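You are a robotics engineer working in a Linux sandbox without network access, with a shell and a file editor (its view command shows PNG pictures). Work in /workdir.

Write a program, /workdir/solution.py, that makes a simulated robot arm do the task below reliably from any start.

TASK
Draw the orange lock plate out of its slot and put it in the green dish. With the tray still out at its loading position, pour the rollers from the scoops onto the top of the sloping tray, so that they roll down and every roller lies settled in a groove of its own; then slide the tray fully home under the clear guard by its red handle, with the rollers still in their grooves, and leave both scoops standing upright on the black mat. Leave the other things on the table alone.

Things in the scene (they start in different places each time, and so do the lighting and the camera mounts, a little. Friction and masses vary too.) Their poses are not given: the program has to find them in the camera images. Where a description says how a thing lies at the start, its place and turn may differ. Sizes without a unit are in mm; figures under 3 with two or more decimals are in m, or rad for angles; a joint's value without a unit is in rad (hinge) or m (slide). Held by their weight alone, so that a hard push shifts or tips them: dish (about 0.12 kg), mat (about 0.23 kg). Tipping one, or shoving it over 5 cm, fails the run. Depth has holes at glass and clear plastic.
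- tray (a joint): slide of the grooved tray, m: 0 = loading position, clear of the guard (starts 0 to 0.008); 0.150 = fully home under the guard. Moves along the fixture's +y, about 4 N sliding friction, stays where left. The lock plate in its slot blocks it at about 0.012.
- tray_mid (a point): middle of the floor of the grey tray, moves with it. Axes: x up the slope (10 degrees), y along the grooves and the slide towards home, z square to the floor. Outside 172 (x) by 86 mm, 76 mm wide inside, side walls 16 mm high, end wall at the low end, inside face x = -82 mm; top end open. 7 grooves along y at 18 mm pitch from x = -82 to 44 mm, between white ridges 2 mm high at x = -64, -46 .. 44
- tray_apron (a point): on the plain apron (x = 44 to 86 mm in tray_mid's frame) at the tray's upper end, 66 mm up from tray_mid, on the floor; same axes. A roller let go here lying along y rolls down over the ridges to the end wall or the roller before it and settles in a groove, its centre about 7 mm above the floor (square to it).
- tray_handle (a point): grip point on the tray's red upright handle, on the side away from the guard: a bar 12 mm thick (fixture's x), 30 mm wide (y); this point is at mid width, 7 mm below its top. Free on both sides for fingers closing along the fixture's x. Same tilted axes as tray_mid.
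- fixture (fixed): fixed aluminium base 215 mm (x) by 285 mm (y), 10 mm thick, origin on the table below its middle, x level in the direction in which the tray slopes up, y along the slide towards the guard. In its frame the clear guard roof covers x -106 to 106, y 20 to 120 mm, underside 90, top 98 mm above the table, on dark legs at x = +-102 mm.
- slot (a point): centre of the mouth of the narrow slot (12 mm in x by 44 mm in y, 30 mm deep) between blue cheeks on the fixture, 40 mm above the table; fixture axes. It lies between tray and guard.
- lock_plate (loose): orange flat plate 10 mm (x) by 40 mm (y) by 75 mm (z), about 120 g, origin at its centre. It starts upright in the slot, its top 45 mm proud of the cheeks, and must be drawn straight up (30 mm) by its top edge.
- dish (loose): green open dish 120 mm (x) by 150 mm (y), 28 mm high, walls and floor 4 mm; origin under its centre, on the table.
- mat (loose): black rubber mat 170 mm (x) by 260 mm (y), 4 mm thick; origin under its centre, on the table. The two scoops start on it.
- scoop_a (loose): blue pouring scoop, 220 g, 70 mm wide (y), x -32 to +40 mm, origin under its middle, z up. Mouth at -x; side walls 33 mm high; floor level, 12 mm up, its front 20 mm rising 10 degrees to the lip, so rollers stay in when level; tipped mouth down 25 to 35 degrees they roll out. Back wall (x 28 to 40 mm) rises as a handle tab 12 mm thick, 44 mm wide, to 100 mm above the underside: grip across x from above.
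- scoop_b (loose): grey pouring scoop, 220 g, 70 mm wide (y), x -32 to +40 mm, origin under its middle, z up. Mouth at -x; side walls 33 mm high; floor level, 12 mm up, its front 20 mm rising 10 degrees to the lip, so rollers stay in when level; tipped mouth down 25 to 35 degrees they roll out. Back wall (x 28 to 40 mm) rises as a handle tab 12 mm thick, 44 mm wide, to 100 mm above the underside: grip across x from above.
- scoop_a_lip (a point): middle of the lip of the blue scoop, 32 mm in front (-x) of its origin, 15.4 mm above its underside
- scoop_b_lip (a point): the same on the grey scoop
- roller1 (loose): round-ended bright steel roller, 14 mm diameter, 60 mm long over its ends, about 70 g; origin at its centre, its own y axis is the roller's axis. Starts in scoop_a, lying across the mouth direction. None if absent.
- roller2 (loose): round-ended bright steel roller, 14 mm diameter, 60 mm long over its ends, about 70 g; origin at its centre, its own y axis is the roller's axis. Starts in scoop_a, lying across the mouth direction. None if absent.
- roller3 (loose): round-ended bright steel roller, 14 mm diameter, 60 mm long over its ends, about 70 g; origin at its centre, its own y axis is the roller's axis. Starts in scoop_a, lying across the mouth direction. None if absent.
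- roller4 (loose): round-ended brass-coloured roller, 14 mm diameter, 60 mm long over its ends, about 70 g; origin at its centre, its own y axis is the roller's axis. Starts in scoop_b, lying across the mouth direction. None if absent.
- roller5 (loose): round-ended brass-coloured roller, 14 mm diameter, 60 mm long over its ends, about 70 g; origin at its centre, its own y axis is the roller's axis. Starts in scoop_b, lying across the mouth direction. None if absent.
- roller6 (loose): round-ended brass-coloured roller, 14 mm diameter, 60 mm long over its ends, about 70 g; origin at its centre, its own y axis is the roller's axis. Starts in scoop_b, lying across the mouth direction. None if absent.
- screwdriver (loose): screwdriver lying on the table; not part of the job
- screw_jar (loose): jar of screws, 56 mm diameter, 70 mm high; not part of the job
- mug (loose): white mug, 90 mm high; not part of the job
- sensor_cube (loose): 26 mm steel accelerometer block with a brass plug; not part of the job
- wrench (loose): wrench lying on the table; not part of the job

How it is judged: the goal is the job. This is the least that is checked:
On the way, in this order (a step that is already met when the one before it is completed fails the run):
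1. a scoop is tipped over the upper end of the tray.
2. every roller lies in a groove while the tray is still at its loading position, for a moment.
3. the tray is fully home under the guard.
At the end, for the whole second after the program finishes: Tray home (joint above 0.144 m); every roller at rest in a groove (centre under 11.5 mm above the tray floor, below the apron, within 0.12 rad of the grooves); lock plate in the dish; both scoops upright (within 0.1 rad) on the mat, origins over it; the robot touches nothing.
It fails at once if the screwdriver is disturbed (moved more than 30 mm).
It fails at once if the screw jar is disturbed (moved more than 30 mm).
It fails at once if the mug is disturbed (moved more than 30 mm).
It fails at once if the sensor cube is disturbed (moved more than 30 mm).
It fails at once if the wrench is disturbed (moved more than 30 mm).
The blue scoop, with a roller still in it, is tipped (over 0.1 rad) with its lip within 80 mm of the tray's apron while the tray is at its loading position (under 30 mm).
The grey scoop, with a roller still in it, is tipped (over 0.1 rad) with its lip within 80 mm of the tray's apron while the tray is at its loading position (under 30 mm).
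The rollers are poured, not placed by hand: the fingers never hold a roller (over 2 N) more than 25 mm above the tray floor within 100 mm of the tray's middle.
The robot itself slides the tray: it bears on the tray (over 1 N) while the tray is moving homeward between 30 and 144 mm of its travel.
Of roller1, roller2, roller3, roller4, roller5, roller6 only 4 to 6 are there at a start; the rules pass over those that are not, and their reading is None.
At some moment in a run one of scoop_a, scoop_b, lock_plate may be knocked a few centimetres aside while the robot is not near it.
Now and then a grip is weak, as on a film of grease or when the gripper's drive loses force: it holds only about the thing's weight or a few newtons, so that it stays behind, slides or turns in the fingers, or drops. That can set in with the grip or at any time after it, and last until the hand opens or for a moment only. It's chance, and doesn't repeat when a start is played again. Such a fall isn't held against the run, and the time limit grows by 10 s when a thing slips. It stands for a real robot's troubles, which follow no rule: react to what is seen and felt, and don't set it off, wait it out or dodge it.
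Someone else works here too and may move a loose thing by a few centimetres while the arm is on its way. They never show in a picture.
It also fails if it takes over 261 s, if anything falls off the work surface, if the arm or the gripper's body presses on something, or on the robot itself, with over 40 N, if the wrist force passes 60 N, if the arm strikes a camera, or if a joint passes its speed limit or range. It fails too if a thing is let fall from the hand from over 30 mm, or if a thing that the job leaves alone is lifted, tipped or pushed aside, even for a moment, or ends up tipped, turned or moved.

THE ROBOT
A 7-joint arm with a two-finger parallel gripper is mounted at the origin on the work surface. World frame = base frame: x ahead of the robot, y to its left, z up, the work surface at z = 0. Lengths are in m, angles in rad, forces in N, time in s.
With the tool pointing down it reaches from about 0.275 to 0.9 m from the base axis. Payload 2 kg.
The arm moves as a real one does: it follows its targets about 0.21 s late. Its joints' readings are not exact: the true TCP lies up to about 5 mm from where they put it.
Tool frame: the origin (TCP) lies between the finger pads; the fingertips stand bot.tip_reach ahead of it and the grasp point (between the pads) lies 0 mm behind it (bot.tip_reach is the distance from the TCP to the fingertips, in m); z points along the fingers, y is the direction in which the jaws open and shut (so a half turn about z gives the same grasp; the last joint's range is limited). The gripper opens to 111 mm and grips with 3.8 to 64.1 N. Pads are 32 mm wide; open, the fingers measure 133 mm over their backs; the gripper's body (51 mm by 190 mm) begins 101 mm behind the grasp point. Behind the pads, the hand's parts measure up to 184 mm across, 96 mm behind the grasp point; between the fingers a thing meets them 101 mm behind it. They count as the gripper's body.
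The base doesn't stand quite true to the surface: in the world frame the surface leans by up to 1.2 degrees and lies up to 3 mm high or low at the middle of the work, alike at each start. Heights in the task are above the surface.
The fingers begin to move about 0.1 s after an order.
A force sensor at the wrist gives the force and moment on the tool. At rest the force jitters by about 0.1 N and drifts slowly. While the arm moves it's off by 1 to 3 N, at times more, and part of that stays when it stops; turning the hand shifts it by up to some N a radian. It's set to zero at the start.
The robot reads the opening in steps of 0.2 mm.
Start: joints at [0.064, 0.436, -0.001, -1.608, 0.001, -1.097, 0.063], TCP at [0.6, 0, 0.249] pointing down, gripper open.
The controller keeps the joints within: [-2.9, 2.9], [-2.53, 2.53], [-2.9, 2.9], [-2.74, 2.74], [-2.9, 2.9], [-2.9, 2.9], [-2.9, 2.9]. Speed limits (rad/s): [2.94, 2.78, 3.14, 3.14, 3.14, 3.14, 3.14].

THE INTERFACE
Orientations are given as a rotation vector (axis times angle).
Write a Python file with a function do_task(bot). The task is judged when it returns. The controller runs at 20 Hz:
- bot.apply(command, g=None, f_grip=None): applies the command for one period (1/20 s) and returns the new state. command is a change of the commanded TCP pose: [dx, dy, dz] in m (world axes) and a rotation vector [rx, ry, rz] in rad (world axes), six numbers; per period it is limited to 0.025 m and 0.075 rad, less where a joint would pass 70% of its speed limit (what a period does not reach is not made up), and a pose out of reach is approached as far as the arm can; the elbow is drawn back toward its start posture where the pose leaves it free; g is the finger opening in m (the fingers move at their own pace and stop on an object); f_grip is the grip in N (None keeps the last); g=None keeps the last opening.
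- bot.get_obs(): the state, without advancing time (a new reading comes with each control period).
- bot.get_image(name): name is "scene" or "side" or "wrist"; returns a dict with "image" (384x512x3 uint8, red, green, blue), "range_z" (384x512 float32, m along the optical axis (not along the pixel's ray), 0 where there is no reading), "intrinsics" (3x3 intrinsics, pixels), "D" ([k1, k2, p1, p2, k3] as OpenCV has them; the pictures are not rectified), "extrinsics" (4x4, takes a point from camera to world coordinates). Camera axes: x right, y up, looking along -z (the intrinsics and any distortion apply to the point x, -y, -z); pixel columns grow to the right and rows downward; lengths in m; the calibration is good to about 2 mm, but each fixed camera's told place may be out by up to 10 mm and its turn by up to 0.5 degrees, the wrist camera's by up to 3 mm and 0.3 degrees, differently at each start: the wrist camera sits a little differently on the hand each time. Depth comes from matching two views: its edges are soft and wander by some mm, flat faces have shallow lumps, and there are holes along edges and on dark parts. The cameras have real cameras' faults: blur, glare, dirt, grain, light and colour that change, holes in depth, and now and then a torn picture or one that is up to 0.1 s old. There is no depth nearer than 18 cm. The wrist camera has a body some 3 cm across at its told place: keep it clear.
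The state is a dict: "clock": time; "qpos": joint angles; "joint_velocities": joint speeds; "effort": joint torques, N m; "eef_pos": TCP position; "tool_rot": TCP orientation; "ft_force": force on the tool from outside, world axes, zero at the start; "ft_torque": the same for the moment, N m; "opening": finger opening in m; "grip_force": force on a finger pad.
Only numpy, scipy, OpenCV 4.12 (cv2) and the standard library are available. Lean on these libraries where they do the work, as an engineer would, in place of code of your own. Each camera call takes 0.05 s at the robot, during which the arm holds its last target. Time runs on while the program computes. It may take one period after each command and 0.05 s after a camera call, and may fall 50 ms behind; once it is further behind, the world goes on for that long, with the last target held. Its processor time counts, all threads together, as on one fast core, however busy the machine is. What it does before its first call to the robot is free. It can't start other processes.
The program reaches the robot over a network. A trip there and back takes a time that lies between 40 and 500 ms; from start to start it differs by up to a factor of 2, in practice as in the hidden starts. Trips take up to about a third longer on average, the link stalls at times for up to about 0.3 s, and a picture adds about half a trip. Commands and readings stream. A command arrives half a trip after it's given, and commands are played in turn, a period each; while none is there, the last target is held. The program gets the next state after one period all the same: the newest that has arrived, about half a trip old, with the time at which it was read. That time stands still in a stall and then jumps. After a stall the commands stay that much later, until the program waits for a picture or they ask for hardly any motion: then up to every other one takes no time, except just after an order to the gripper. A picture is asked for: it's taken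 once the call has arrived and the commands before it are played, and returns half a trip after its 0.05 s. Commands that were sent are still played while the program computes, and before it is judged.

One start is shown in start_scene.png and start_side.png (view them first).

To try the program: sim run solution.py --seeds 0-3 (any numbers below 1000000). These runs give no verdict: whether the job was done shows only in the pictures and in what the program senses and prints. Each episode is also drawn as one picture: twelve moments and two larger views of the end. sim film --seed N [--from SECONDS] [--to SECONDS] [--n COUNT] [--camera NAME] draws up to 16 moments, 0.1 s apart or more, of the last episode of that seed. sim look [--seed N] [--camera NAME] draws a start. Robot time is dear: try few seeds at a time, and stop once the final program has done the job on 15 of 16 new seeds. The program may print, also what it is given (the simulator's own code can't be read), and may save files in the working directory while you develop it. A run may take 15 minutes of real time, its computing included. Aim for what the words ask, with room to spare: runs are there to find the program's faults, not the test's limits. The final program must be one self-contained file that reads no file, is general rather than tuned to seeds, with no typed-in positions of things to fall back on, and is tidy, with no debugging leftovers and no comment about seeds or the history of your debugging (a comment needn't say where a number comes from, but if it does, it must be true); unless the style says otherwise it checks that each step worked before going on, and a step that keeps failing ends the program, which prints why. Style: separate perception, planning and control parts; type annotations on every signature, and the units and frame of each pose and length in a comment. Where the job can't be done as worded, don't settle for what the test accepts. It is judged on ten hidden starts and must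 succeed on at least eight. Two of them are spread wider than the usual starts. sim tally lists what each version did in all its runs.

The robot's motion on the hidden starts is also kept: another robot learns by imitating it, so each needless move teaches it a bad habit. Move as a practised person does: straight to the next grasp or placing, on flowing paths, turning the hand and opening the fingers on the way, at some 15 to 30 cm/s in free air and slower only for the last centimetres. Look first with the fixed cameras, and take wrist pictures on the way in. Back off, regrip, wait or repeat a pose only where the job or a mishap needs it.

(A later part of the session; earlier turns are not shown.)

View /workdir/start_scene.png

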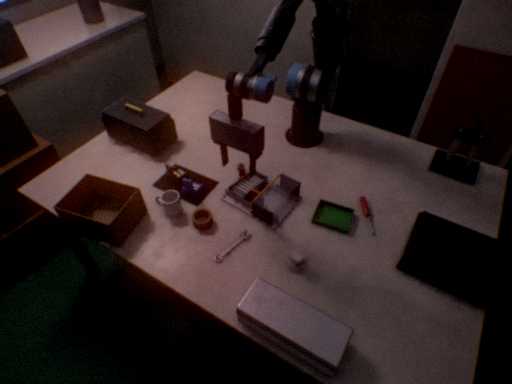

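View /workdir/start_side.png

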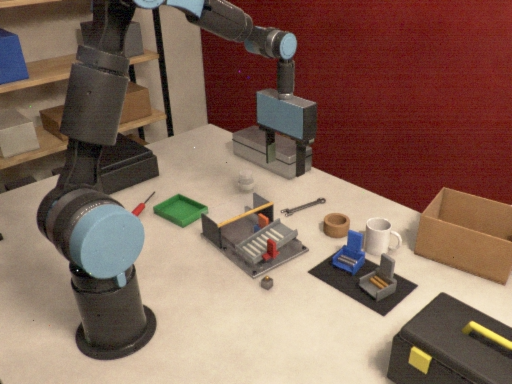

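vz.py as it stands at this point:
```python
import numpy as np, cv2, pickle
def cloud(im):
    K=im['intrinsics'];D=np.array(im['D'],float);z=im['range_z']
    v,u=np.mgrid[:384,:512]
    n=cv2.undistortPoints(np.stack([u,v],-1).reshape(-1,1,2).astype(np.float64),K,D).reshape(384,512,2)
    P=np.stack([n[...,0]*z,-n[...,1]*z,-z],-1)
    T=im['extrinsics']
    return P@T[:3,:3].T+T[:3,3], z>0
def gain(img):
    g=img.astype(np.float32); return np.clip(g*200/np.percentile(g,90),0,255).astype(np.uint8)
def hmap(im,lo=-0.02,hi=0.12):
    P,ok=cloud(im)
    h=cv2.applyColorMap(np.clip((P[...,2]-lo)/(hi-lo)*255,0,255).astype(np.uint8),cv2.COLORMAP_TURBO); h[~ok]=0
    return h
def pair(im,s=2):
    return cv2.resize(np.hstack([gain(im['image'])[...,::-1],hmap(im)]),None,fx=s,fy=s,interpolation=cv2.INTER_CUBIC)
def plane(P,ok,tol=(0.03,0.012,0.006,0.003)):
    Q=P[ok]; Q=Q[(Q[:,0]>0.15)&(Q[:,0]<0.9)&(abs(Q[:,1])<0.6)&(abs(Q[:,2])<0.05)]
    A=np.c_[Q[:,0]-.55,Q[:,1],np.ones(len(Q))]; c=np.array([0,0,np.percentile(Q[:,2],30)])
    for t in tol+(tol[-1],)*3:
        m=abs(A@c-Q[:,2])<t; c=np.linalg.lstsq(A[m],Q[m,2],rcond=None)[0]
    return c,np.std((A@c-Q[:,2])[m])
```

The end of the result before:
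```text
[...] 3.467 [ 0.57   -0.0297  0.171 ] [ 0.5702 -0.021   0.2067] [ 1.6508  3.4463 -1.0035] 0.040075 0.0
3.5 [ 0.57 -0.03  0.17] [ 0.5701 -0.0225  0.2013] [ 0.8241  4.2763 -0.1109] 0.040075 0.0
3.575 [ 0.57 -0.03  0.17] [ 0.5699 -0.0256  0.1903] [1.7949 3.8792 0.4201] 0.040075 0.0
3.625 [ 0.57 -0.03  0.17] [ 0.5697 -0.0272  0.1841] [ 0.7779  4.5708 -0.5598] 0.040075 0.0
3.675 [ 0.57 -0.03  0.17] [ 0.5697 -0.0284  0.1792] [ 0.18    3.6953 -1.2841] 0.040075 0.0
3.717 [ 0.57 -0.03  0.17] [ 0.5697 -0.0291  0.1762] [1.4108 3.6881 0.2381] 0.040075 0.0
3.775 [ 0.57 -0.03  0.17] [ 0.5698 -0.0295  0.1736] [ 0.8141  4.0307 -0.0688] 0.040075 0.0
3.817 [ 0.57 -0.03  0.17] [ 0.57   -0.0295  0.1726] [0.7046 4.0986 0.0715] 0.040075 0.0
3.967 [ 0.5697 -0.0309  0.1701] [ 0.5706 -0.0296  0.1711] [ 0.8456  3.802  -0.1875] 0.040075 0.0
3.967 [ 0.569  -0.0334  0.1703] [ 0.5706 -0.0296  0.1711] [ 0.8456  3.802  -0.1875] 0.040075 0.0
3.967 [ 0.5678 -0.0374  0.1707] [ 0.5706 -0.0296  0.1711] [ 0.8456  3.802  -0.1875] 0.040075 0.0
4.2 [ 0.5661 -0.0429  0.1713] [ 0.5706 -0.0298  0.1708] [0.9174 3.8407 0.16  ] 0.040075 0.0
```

```bash
cd /workdir; cat > m1.py <<'E'
from vz import *
from scipy.spatial.transform import Rotation as R
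np.set_printoptions(precision=4,suppress=True)
out=[]
for i,k in ((0,0),(0,1),(1,0),(3,0)):
  d=pickle.load(open(f'data/p{i}.pkl','rb'))
  im=d['shots'][k][0]; P,ok=cloud(im); c,_=plane(P,ok)
  P[...,2]-=c[0]*(P[...,0]-.55)+c[1]*P[...,1]+c[2]
  # guard bar
  m=ok&(P[...,2]>.093)&(P[...,2]<.104); Q=P[m]
  pts=Q[:,:2]; mu=np.median(pts,0); w,v=np.linalg.eigh(np.cov(pts.T)); ax=v[:,1]*np.sign(v[0,1]); ay=np.array([-ax[1],ax[0]])
  b=ok&(abs(P[...,2]-.010)<.002); b=cv2.erode(b.astype(np.uint8),np.ones((3,3)))>0
  u=P[b][:,:2]@ax; yy=P[b][:,:2]@ay; sel=(abs(yy-mu@ay+.08)<.08)&(abs(u-mu@ax)<.16)
  x0=(np.percentile(u[sel],.5)+np.percentile(u[sel],99.5))/2; y0=mu@ay-.022
  print(np.percentile(u[sel],[.5,99.5])-x0,np.percentile(Q[:,2],[10,50,90]), np.degrees(np.arctan2(ax[1],ax[0])))
  X=P[...,:2]@ax-x0;Y=P[...,:2]@ay-y0
  S=3000; H=np.zeros((720,780,3),np.uint8);C=H.copy()
  o=np.argsort(P[ok][:,2]); col=hmap(im); col=cv2.applyColorMap(np.clip(P[...,2]/.1*255,0,255).astype(np.uint8),cv2.COLORMAP_TURBO)
  for x,y,z,a,b_ in zip(X[ok][o],Y[ok][o],P[ok][o][:,2],col[ok][o],im['image'][ok][o]):
    if z>.12: continue
    pt=(int((x+.13)*S),int((.06-y)*S))
    cv2.circle(H,pt,2,tuple(map(int,a)),-1);cv2.circle(C,pt,2,tuple(map(int,b_[::-1])),-1)
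  for I in (H,C):
    for x in range(-120,121,20): cv2.line(I,(x*3+390,0),(x*3+390,720),(255,255,255),1);cv2.putText(I,str(x),(x*3+390,12),0,.4,(255,0,255))
    for y in range(-160,61,20): cv2.line(I,(0,180-y*3),(780,180-y*3),(255,255,255),1);cv2.putText(I,str(y),(0,180-y*3),0,.4,(255,0,255))
  out.append(np.hstack([H,C]))
  Z=P[...,2]
  m=ok&(abs(X)<.07)&(abs(Y+.085)<.02); print('floor',np.polyfit(X[m],Z[m],1),np.median(Z[ok&(abs(X-.065)<.005)&(abs(Y+.085)<.02)]))
  m=ok&(Y<-.125)&(Z>.07)&(Z<.11); print('handle',np.percentile(X[m],[2,98]),np.percentile(Y[m],[2,98]),np.percentile(Z[m],[50,80,95]))
cv2.imwrite('pics/a.png',np.vstack(out[:2]));cv2.imwrite('pics/b.png',np.vstack(out[2:]))
E
python3 m1.py
```

View /workdir/pics/a.png

View /workdir/pics/b.png

```text
[-0.1047  0.1047] [0.095  0.0974 0.0986] -7.158654155176682
floor [0.1715 0.0458] 0.05655299745825014
handle [-0.0416 -0.0264] [-0.1509 -0.1253] [0.0907 0.0922 0.0931]
[-0.0899  0.0899] [0.0944 0.0973 0.0985] 40.52964594072239
floor [-0.1871  0.0073] -5.039534077614207e-05
Traceback (most recent call last):
  File "/workdir/m1.py", line 29, in <module>
    m=ok&(Y<-.125)&(Z>.07)&(Z<.11); print('handle',np.percentile(X[m],[2,98]),np.percentile(Y[m],[2,98]),np.percentile(Z[m],[50,80,95]))
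                                                   ~~~~~~~~~~~~~^^^^^^^^^^^^^
IndexError: index -1 is out of bounds for axis 0 with size 0
```

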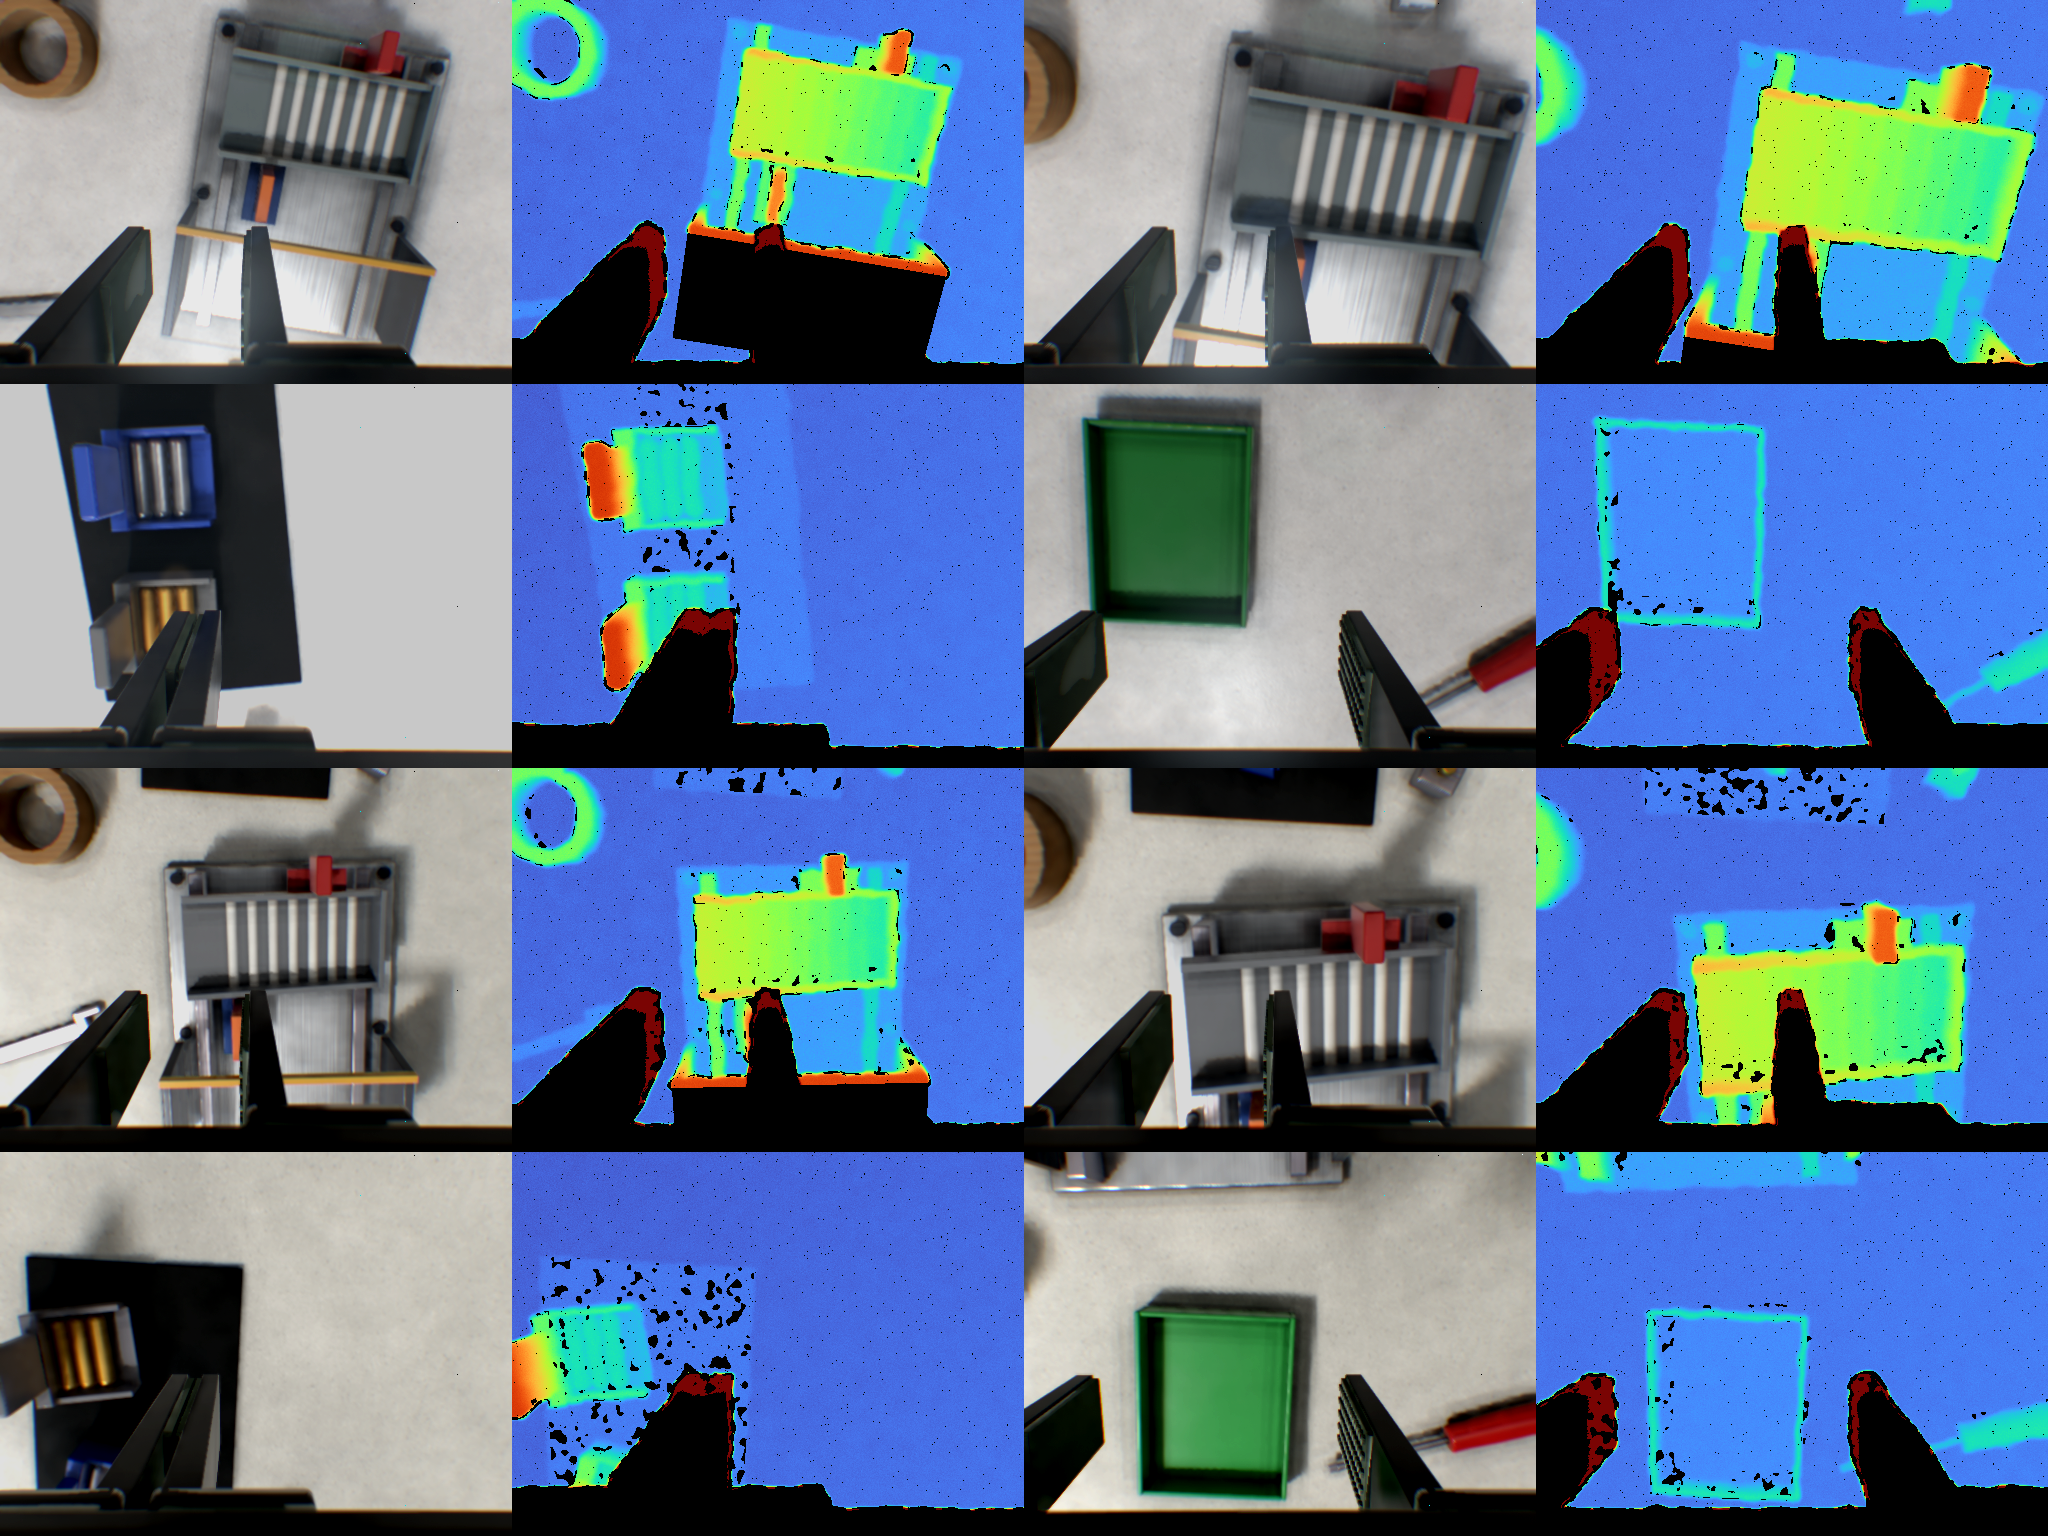

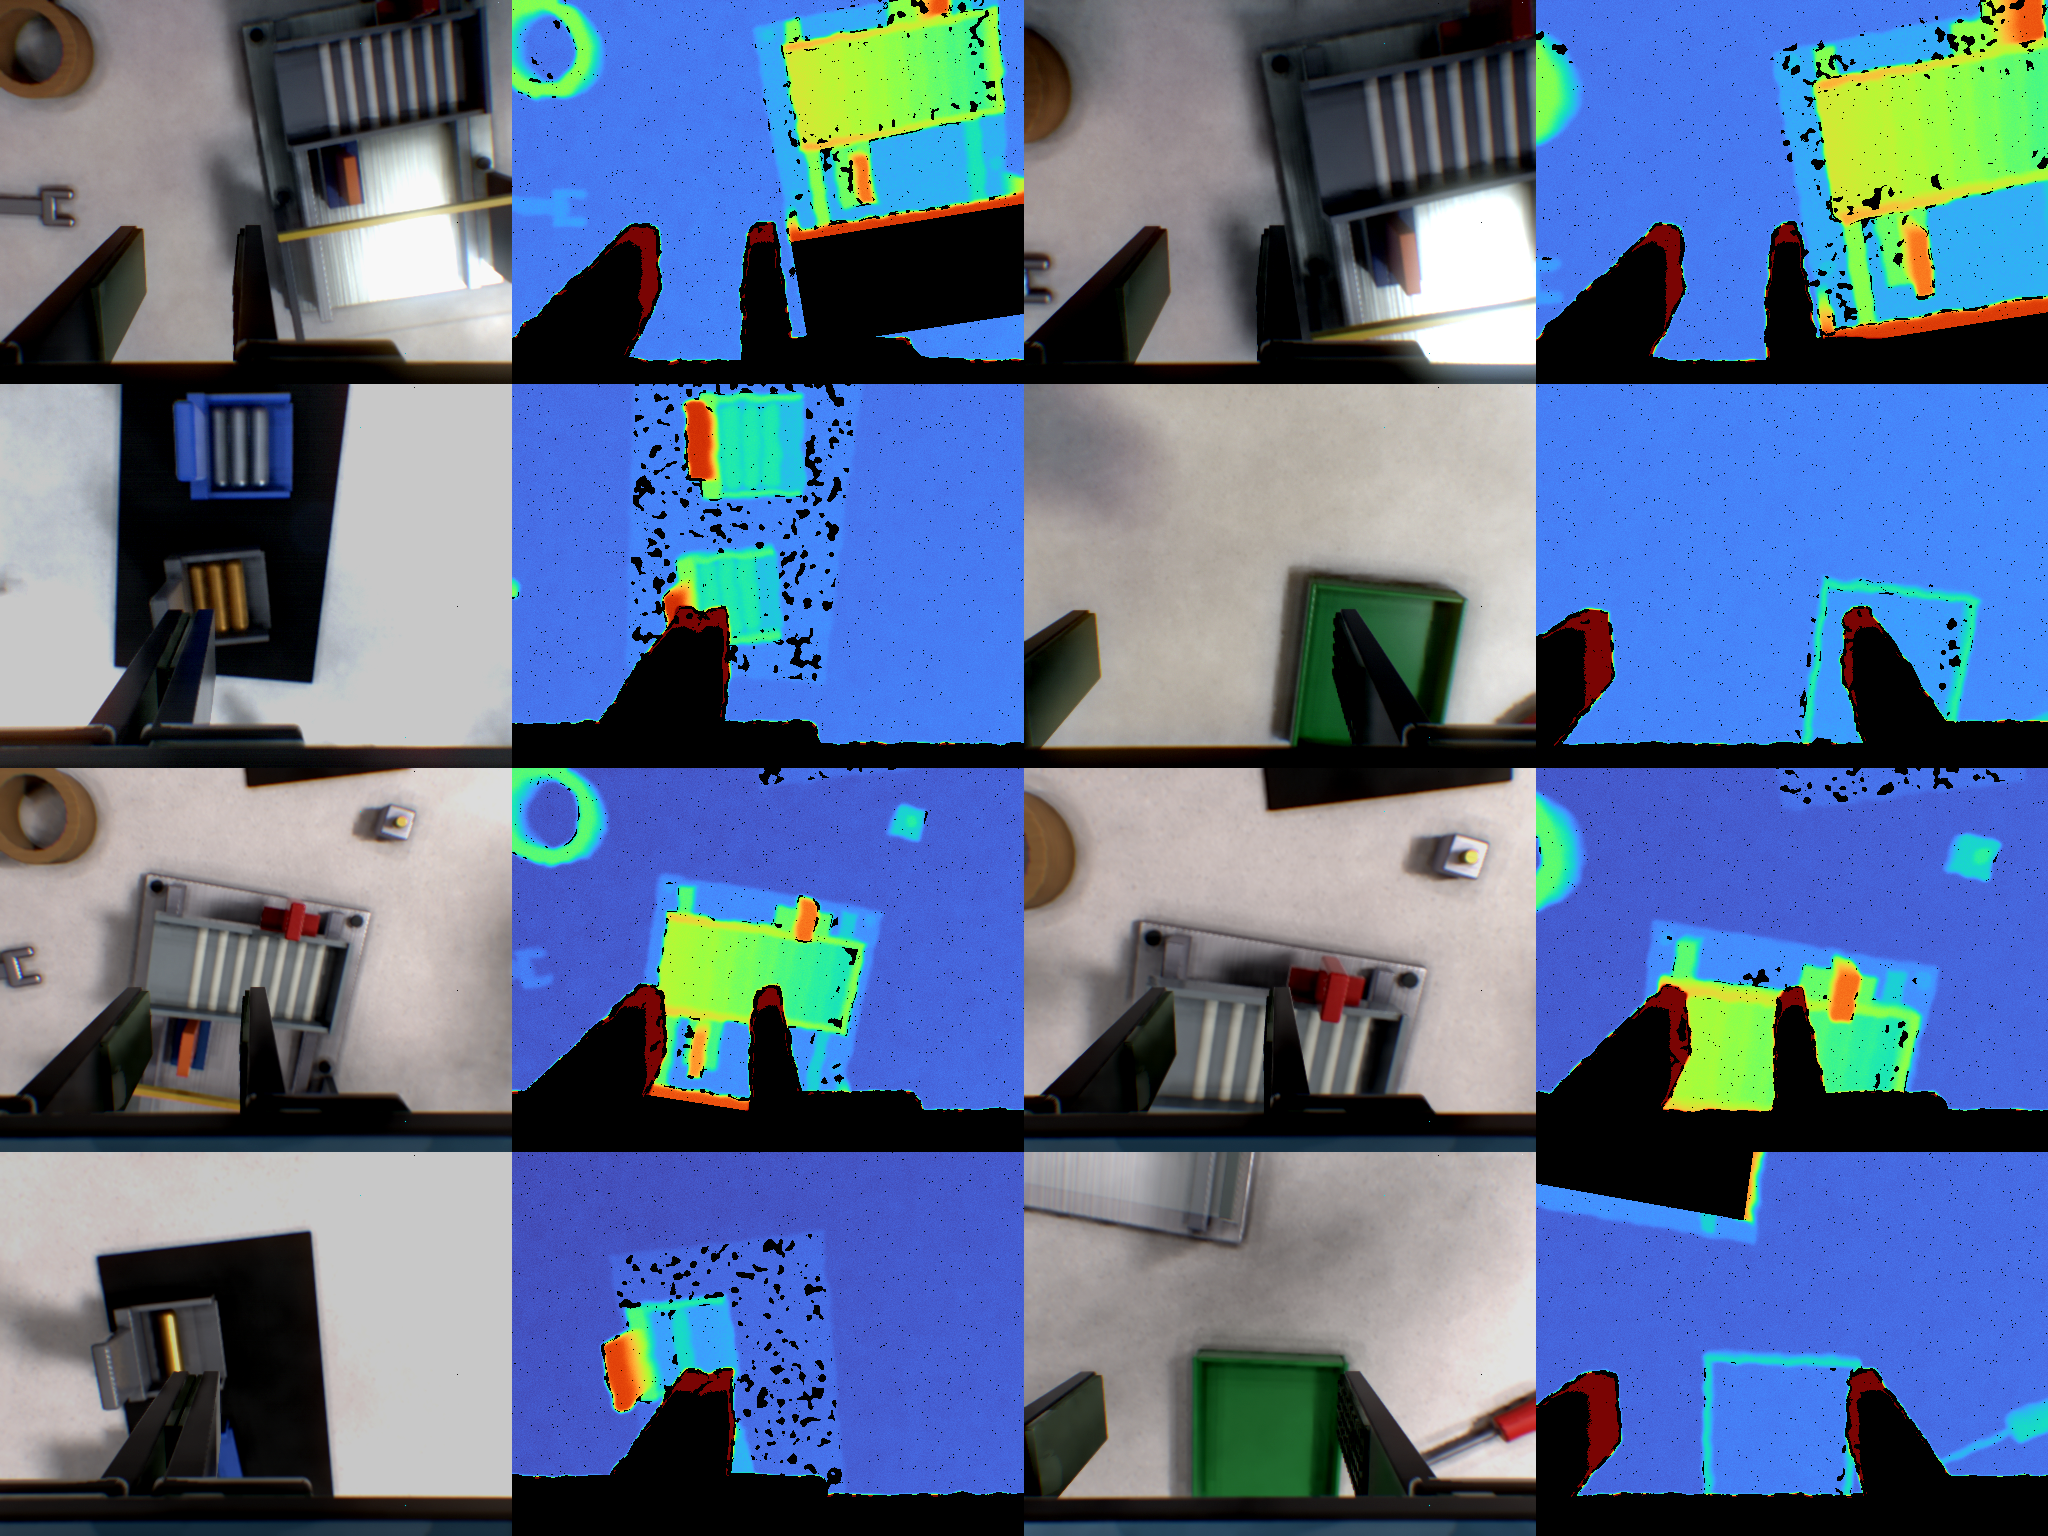

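```bash
cd /workdir; python3 - <<'E'
s=open('m1.py').read()
s=s.replace("pts=Q[:,:2]; mu=np.median(pts,0); w,v=np.linalg.eigh(np.cov(pts.T)); ax=v[:,1]*np.sign(v[0,1]);",
"pts=Q[:,:2]; pts=pts[pts[:,1]>np.median(pts[:,1])-.05]; l=cv2.fitLine((pts*1000).astype(np.float32),cv2.DIST_WELSCH,0,.01,.01).ravel(); mu=l[2:]/1000; ax=l[:2]*np.sign(l[0]);")
s=s.replace("((0,0),(0,1),(1,0),(3,0))","((0,0),(1,0),(3,0),(0,1))")
open('m1.py','w').write(s)
E
python3 m1.py
```

View /workdir/pics/a.png

```text
[-0.1043  0.1043] [0.095  0.0974 0.0986] -9.574099
floor [0.172  0.0455] 0.05624840813342995
handle [-0.0376 -0.023 ] [-0.153  -0.1255] [0.0908 0.0922 0.0931]
[-0.1053  0.1053] [0.0948 0.0982 0.0995] 1.7555809
floor [0.2737 0.0521] 0.05644090536764912
handle [-0.0375  0.078 ] [-0.1578 -0.1254] [0.0905 0.0923 0.0933]
[-0.105  0.105] [0.0941 0.0981 0.0995] -9.6570835
floor [0.539  0.0626] 0.05675745443572637
handle [-0.0361 -0.0228] [-0.1549 -0.1258] [0.0913 0.0924 0.0933]
[-0.0858  0.0858] [0.0944 0.0973 0.0985] -8.707534
floor [0.2248 0.0516] 0.05825355609674214
handle [-0.0596 -0.0437] [-0.1504 -0.1255] [0.0903 0.0918 0.0927]
```

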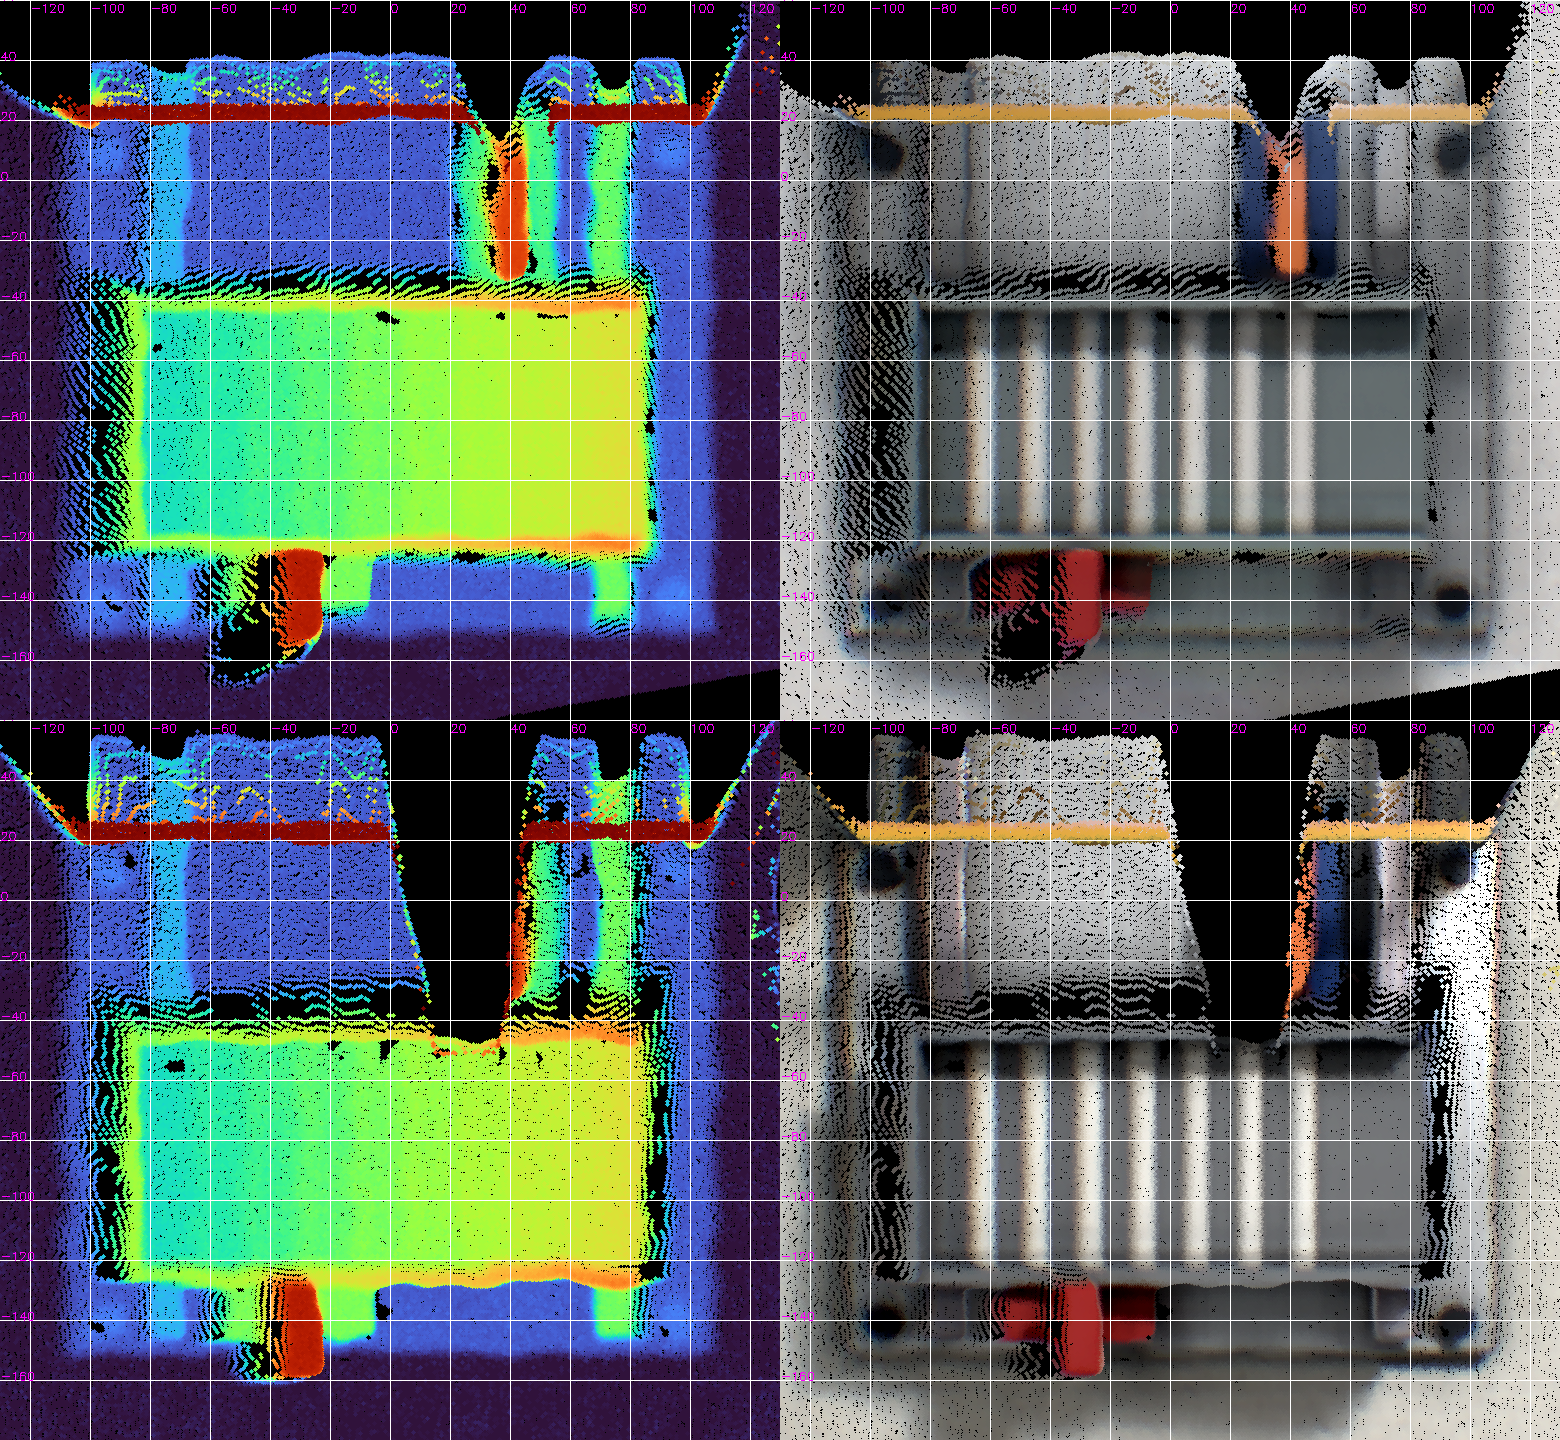

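```bash
cd /workdir; cat > m2.py <<'E'
from vz import *
from scipy.spatial.transform import Rotation as R
np.set_printoptions(precision=1,suppress=True)
X=np.eye(4);X[:3,3]=[.0715,.0247,-.185];X[:3,:3]=R.from_rotvec([2.101,2.099,.241]).as_matrix()
for i in range(4):
  d=pickle.load(open(f'data/p{i}.pkl','rb'))
  for im,o in d['shots']:
    im=dict(im);im['extrinsics']=X;P,ok=cloud(im)
    z=im['range_z']; zz=np.where(ok,z,0).astype(np.float32)
    g=cv2.dilate(zz,np.ones((5,5)))
    m=ok&(g<.215)
    s=''
    for sg in (-1,1):
      Q=P[m&(P[...,1]*sg>0)&(P[...,2]>-.02)&(P[...,0]<.03)&(P[...,0]>.009)]*1000
      s+=f"{len(Q)} x{np.percentile(Q[:,0],[50,90])} y{np.percentile(Q[:,1],[5,50,95])-sg*o['opening']*500} z{np.percentile(Q[:,2],[5,95])} | "
    print(i,round(o['opening'],3),s)
d=pickle.load(open(f'data/p0.pkl','rb'))
a=d['shots'][3][0]; 
cv2.imwrite('pics/a.png',np.vstack([cv2.resize(pair(a,1)[200:],None,fx=2,fy=2),cv2.resize(np.hstack([d['side']['image'][230:340,310:430,::-1],d['side']['image'][180:290,170:306,::-1]]),None,fx=8,fy=8,interpolation=cv2.INTER_CUBIC)]))
print(a['range_z'][215:250,330]*1000, a['range_z'][240,305:360]*1000)
a=d['shots'][0][0]; print(a['range_z'][100,215:240]*1000,a['range_z'][55:90,300]*1000)
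E
python3 m2.py
```

View /workdir/pics/a.png

```text
0 0.04 413 x[13.1 13.6] y[-5.4 -0.9  1.5] z[-13.    4.4] | 314 x[13.7 14.1] y[ 2.2  5.9 10.2] z[-12.7   6.2] | 
0 0.04 403 x[12.9 13.5] y[-5.5 -1.2  1.4] z[-13.    4.7] | 286 x[13.9 14.4] y[ 3.   6.9 10.7] z[-13.1   3.4] | 
0 0.001 358 x[13.8 14.3] y[-8.1 -3.4 -0.1] z[-12.7   5.3] | 471 x[13.6 14.1] y[ 0.2  6.1 11.5] z[-12.9   5.9] | 
0 0.1 592 x[12.6 13.6] y[-7.9 -0.9  1.7] z[-13.1   5.7] | 313 x[13.7 14.2] y[1.8 4.7 8.9] z[-13.1   7.1] | 
1 0.04 461 x[14.7 15.6] y[-6.8 -2.1  0.9] z[-12.6   3. ] | 239 x[15.8 16.2] y[2.3 5.4 8.9] z[-12.3   7.5] | 
1 0.04 430 x[14.6 15.9] y[-7.4 -2.5  1.1] z[-12.8  10.3] | 256 x[15.5 15.9] y[1.8 6.1 9.9] z[-12.4   6. ] | 
1 0.001 320 x[15.3 15.8] y[-8.6 -3.8 -0.2] z[-12.7   5.2] | 288 x[15.  15.5] y[ 0.1  6.5 10.2] z[-12.9   4.5] | 
1 0.1 524 x[13.9 15.4] y[-7.4  0.1  0.9] z[-12.8   5.4] | 300 x[15.1 16.2] y[ 0.6  3.4 10.9] z[-12.9   4.1] | 
2 0.04 457 x[13.8 15.2] y[-8.3 -2.9 -0.3] z[-13.2   3.2] | 220 x[15.2 15.5] y[0.7 4.2 7.2] z[-12.8   2.9] | 
2 0.04 489 x[13.6 15.4] y[-7.9 -3.3  0.1] z[-12.9   3.7] | 253 x[14.8 15.2] y[0.  4.2 8.7] z[-12.8   4.1] | 
2 0.001 333 x[14.2 15.2] y[-9.1 -4.5 -0.4] z[-12.7   7.6] | 268 x[14.6 15.1] y[0.1 4.6 8.4] z[-12.9   3.8] | 
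2 0.1 570 x[13.3 14.4] y[-11.6  -2.6  -0.5] z[-12.9   3.9] | 324 x[14.3 15.1] y[-1.1  1.8  5.8] z[-13.    2.4] | 
3 0.04 555 x[15.2 16.4] y[-8.8 -1.8  1. ] z[-12.7   7.5] | 230 x[16.4 16.8] y[3.5 6.5 9.3] z[-12.2   7.2] | 
3 0.04 546 x[15.1 16.3] y[-7.3 -1.7  0.8] z[-12.5   7.4] | 248 x[16.2 16.8] y[2.2 5.8 9.1] z[-12.    6.1] | 
3 0.001 340 x[15.9 16.4] y[-10.1  -4.5  -0.6] z[-12.2   7.6] | 342 x[15.9 16.4] y[ 0.6  6.  10.3] z[-12.5   6.2] | 
3 0.1 733 x[14.3 16. ] y[-6.5  0.2  1.3] z[-12.8   7.5] | 441 x[16.1 16.6] y[ 0.4  4.5 10.5] z[-12.4   7.4] | 
[397.  398.4 398.5 396.8 398.3 398.4 395.5 387.8   0.    0.    0.    0.
   0.  205.6 201.1 198.3 197.1   0.    0.    0.    0.  190.2 189.7 187.9
 186.7 186.2 183.5 182.9 181.  180.9   0.    0.    0.    0.    0. ] [402.5 401.5 402.5 401.7 402.9 402.5 397.5 390.1   0.    0.    0.    0.
 231.9   0.  201.8   0.    0.    0.    0.    0.  188.6 187.1 187.  185.8
 184.2 186.2 183.9 186.6 184.6 185.6 184.  184.9 186.1 185.4 186.5 187.8
   0.  187.9 193.6 207.9 230.2   0.    0.  353.2 382.1 395.3 400.6 402.7
 403.6 401.1 401.6 402.1 402.6 402.3 401.6]
[447.  446.9 445.6 448.  446.  446.2 447.7 446.8 441.8 436.2   0.    0.
 407.6 403.6 400.9 399.4 399.3 400.1 398.9 399.9 401.1 399.2 399.5 399.7
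 399.5] [439.  437.1 435.2 428.9   0.  399.5 390.9 385.7 386.7 389.6 393.7 399.
 401.1 401.1 401.  403.4 402.7 400.8 403.2 402.1 402.5 403.2 403.6 402.4
 404.1 402.9 404.  403.6 404.5 404.1 403.6 403.1 405.  404.7 404.5]
```

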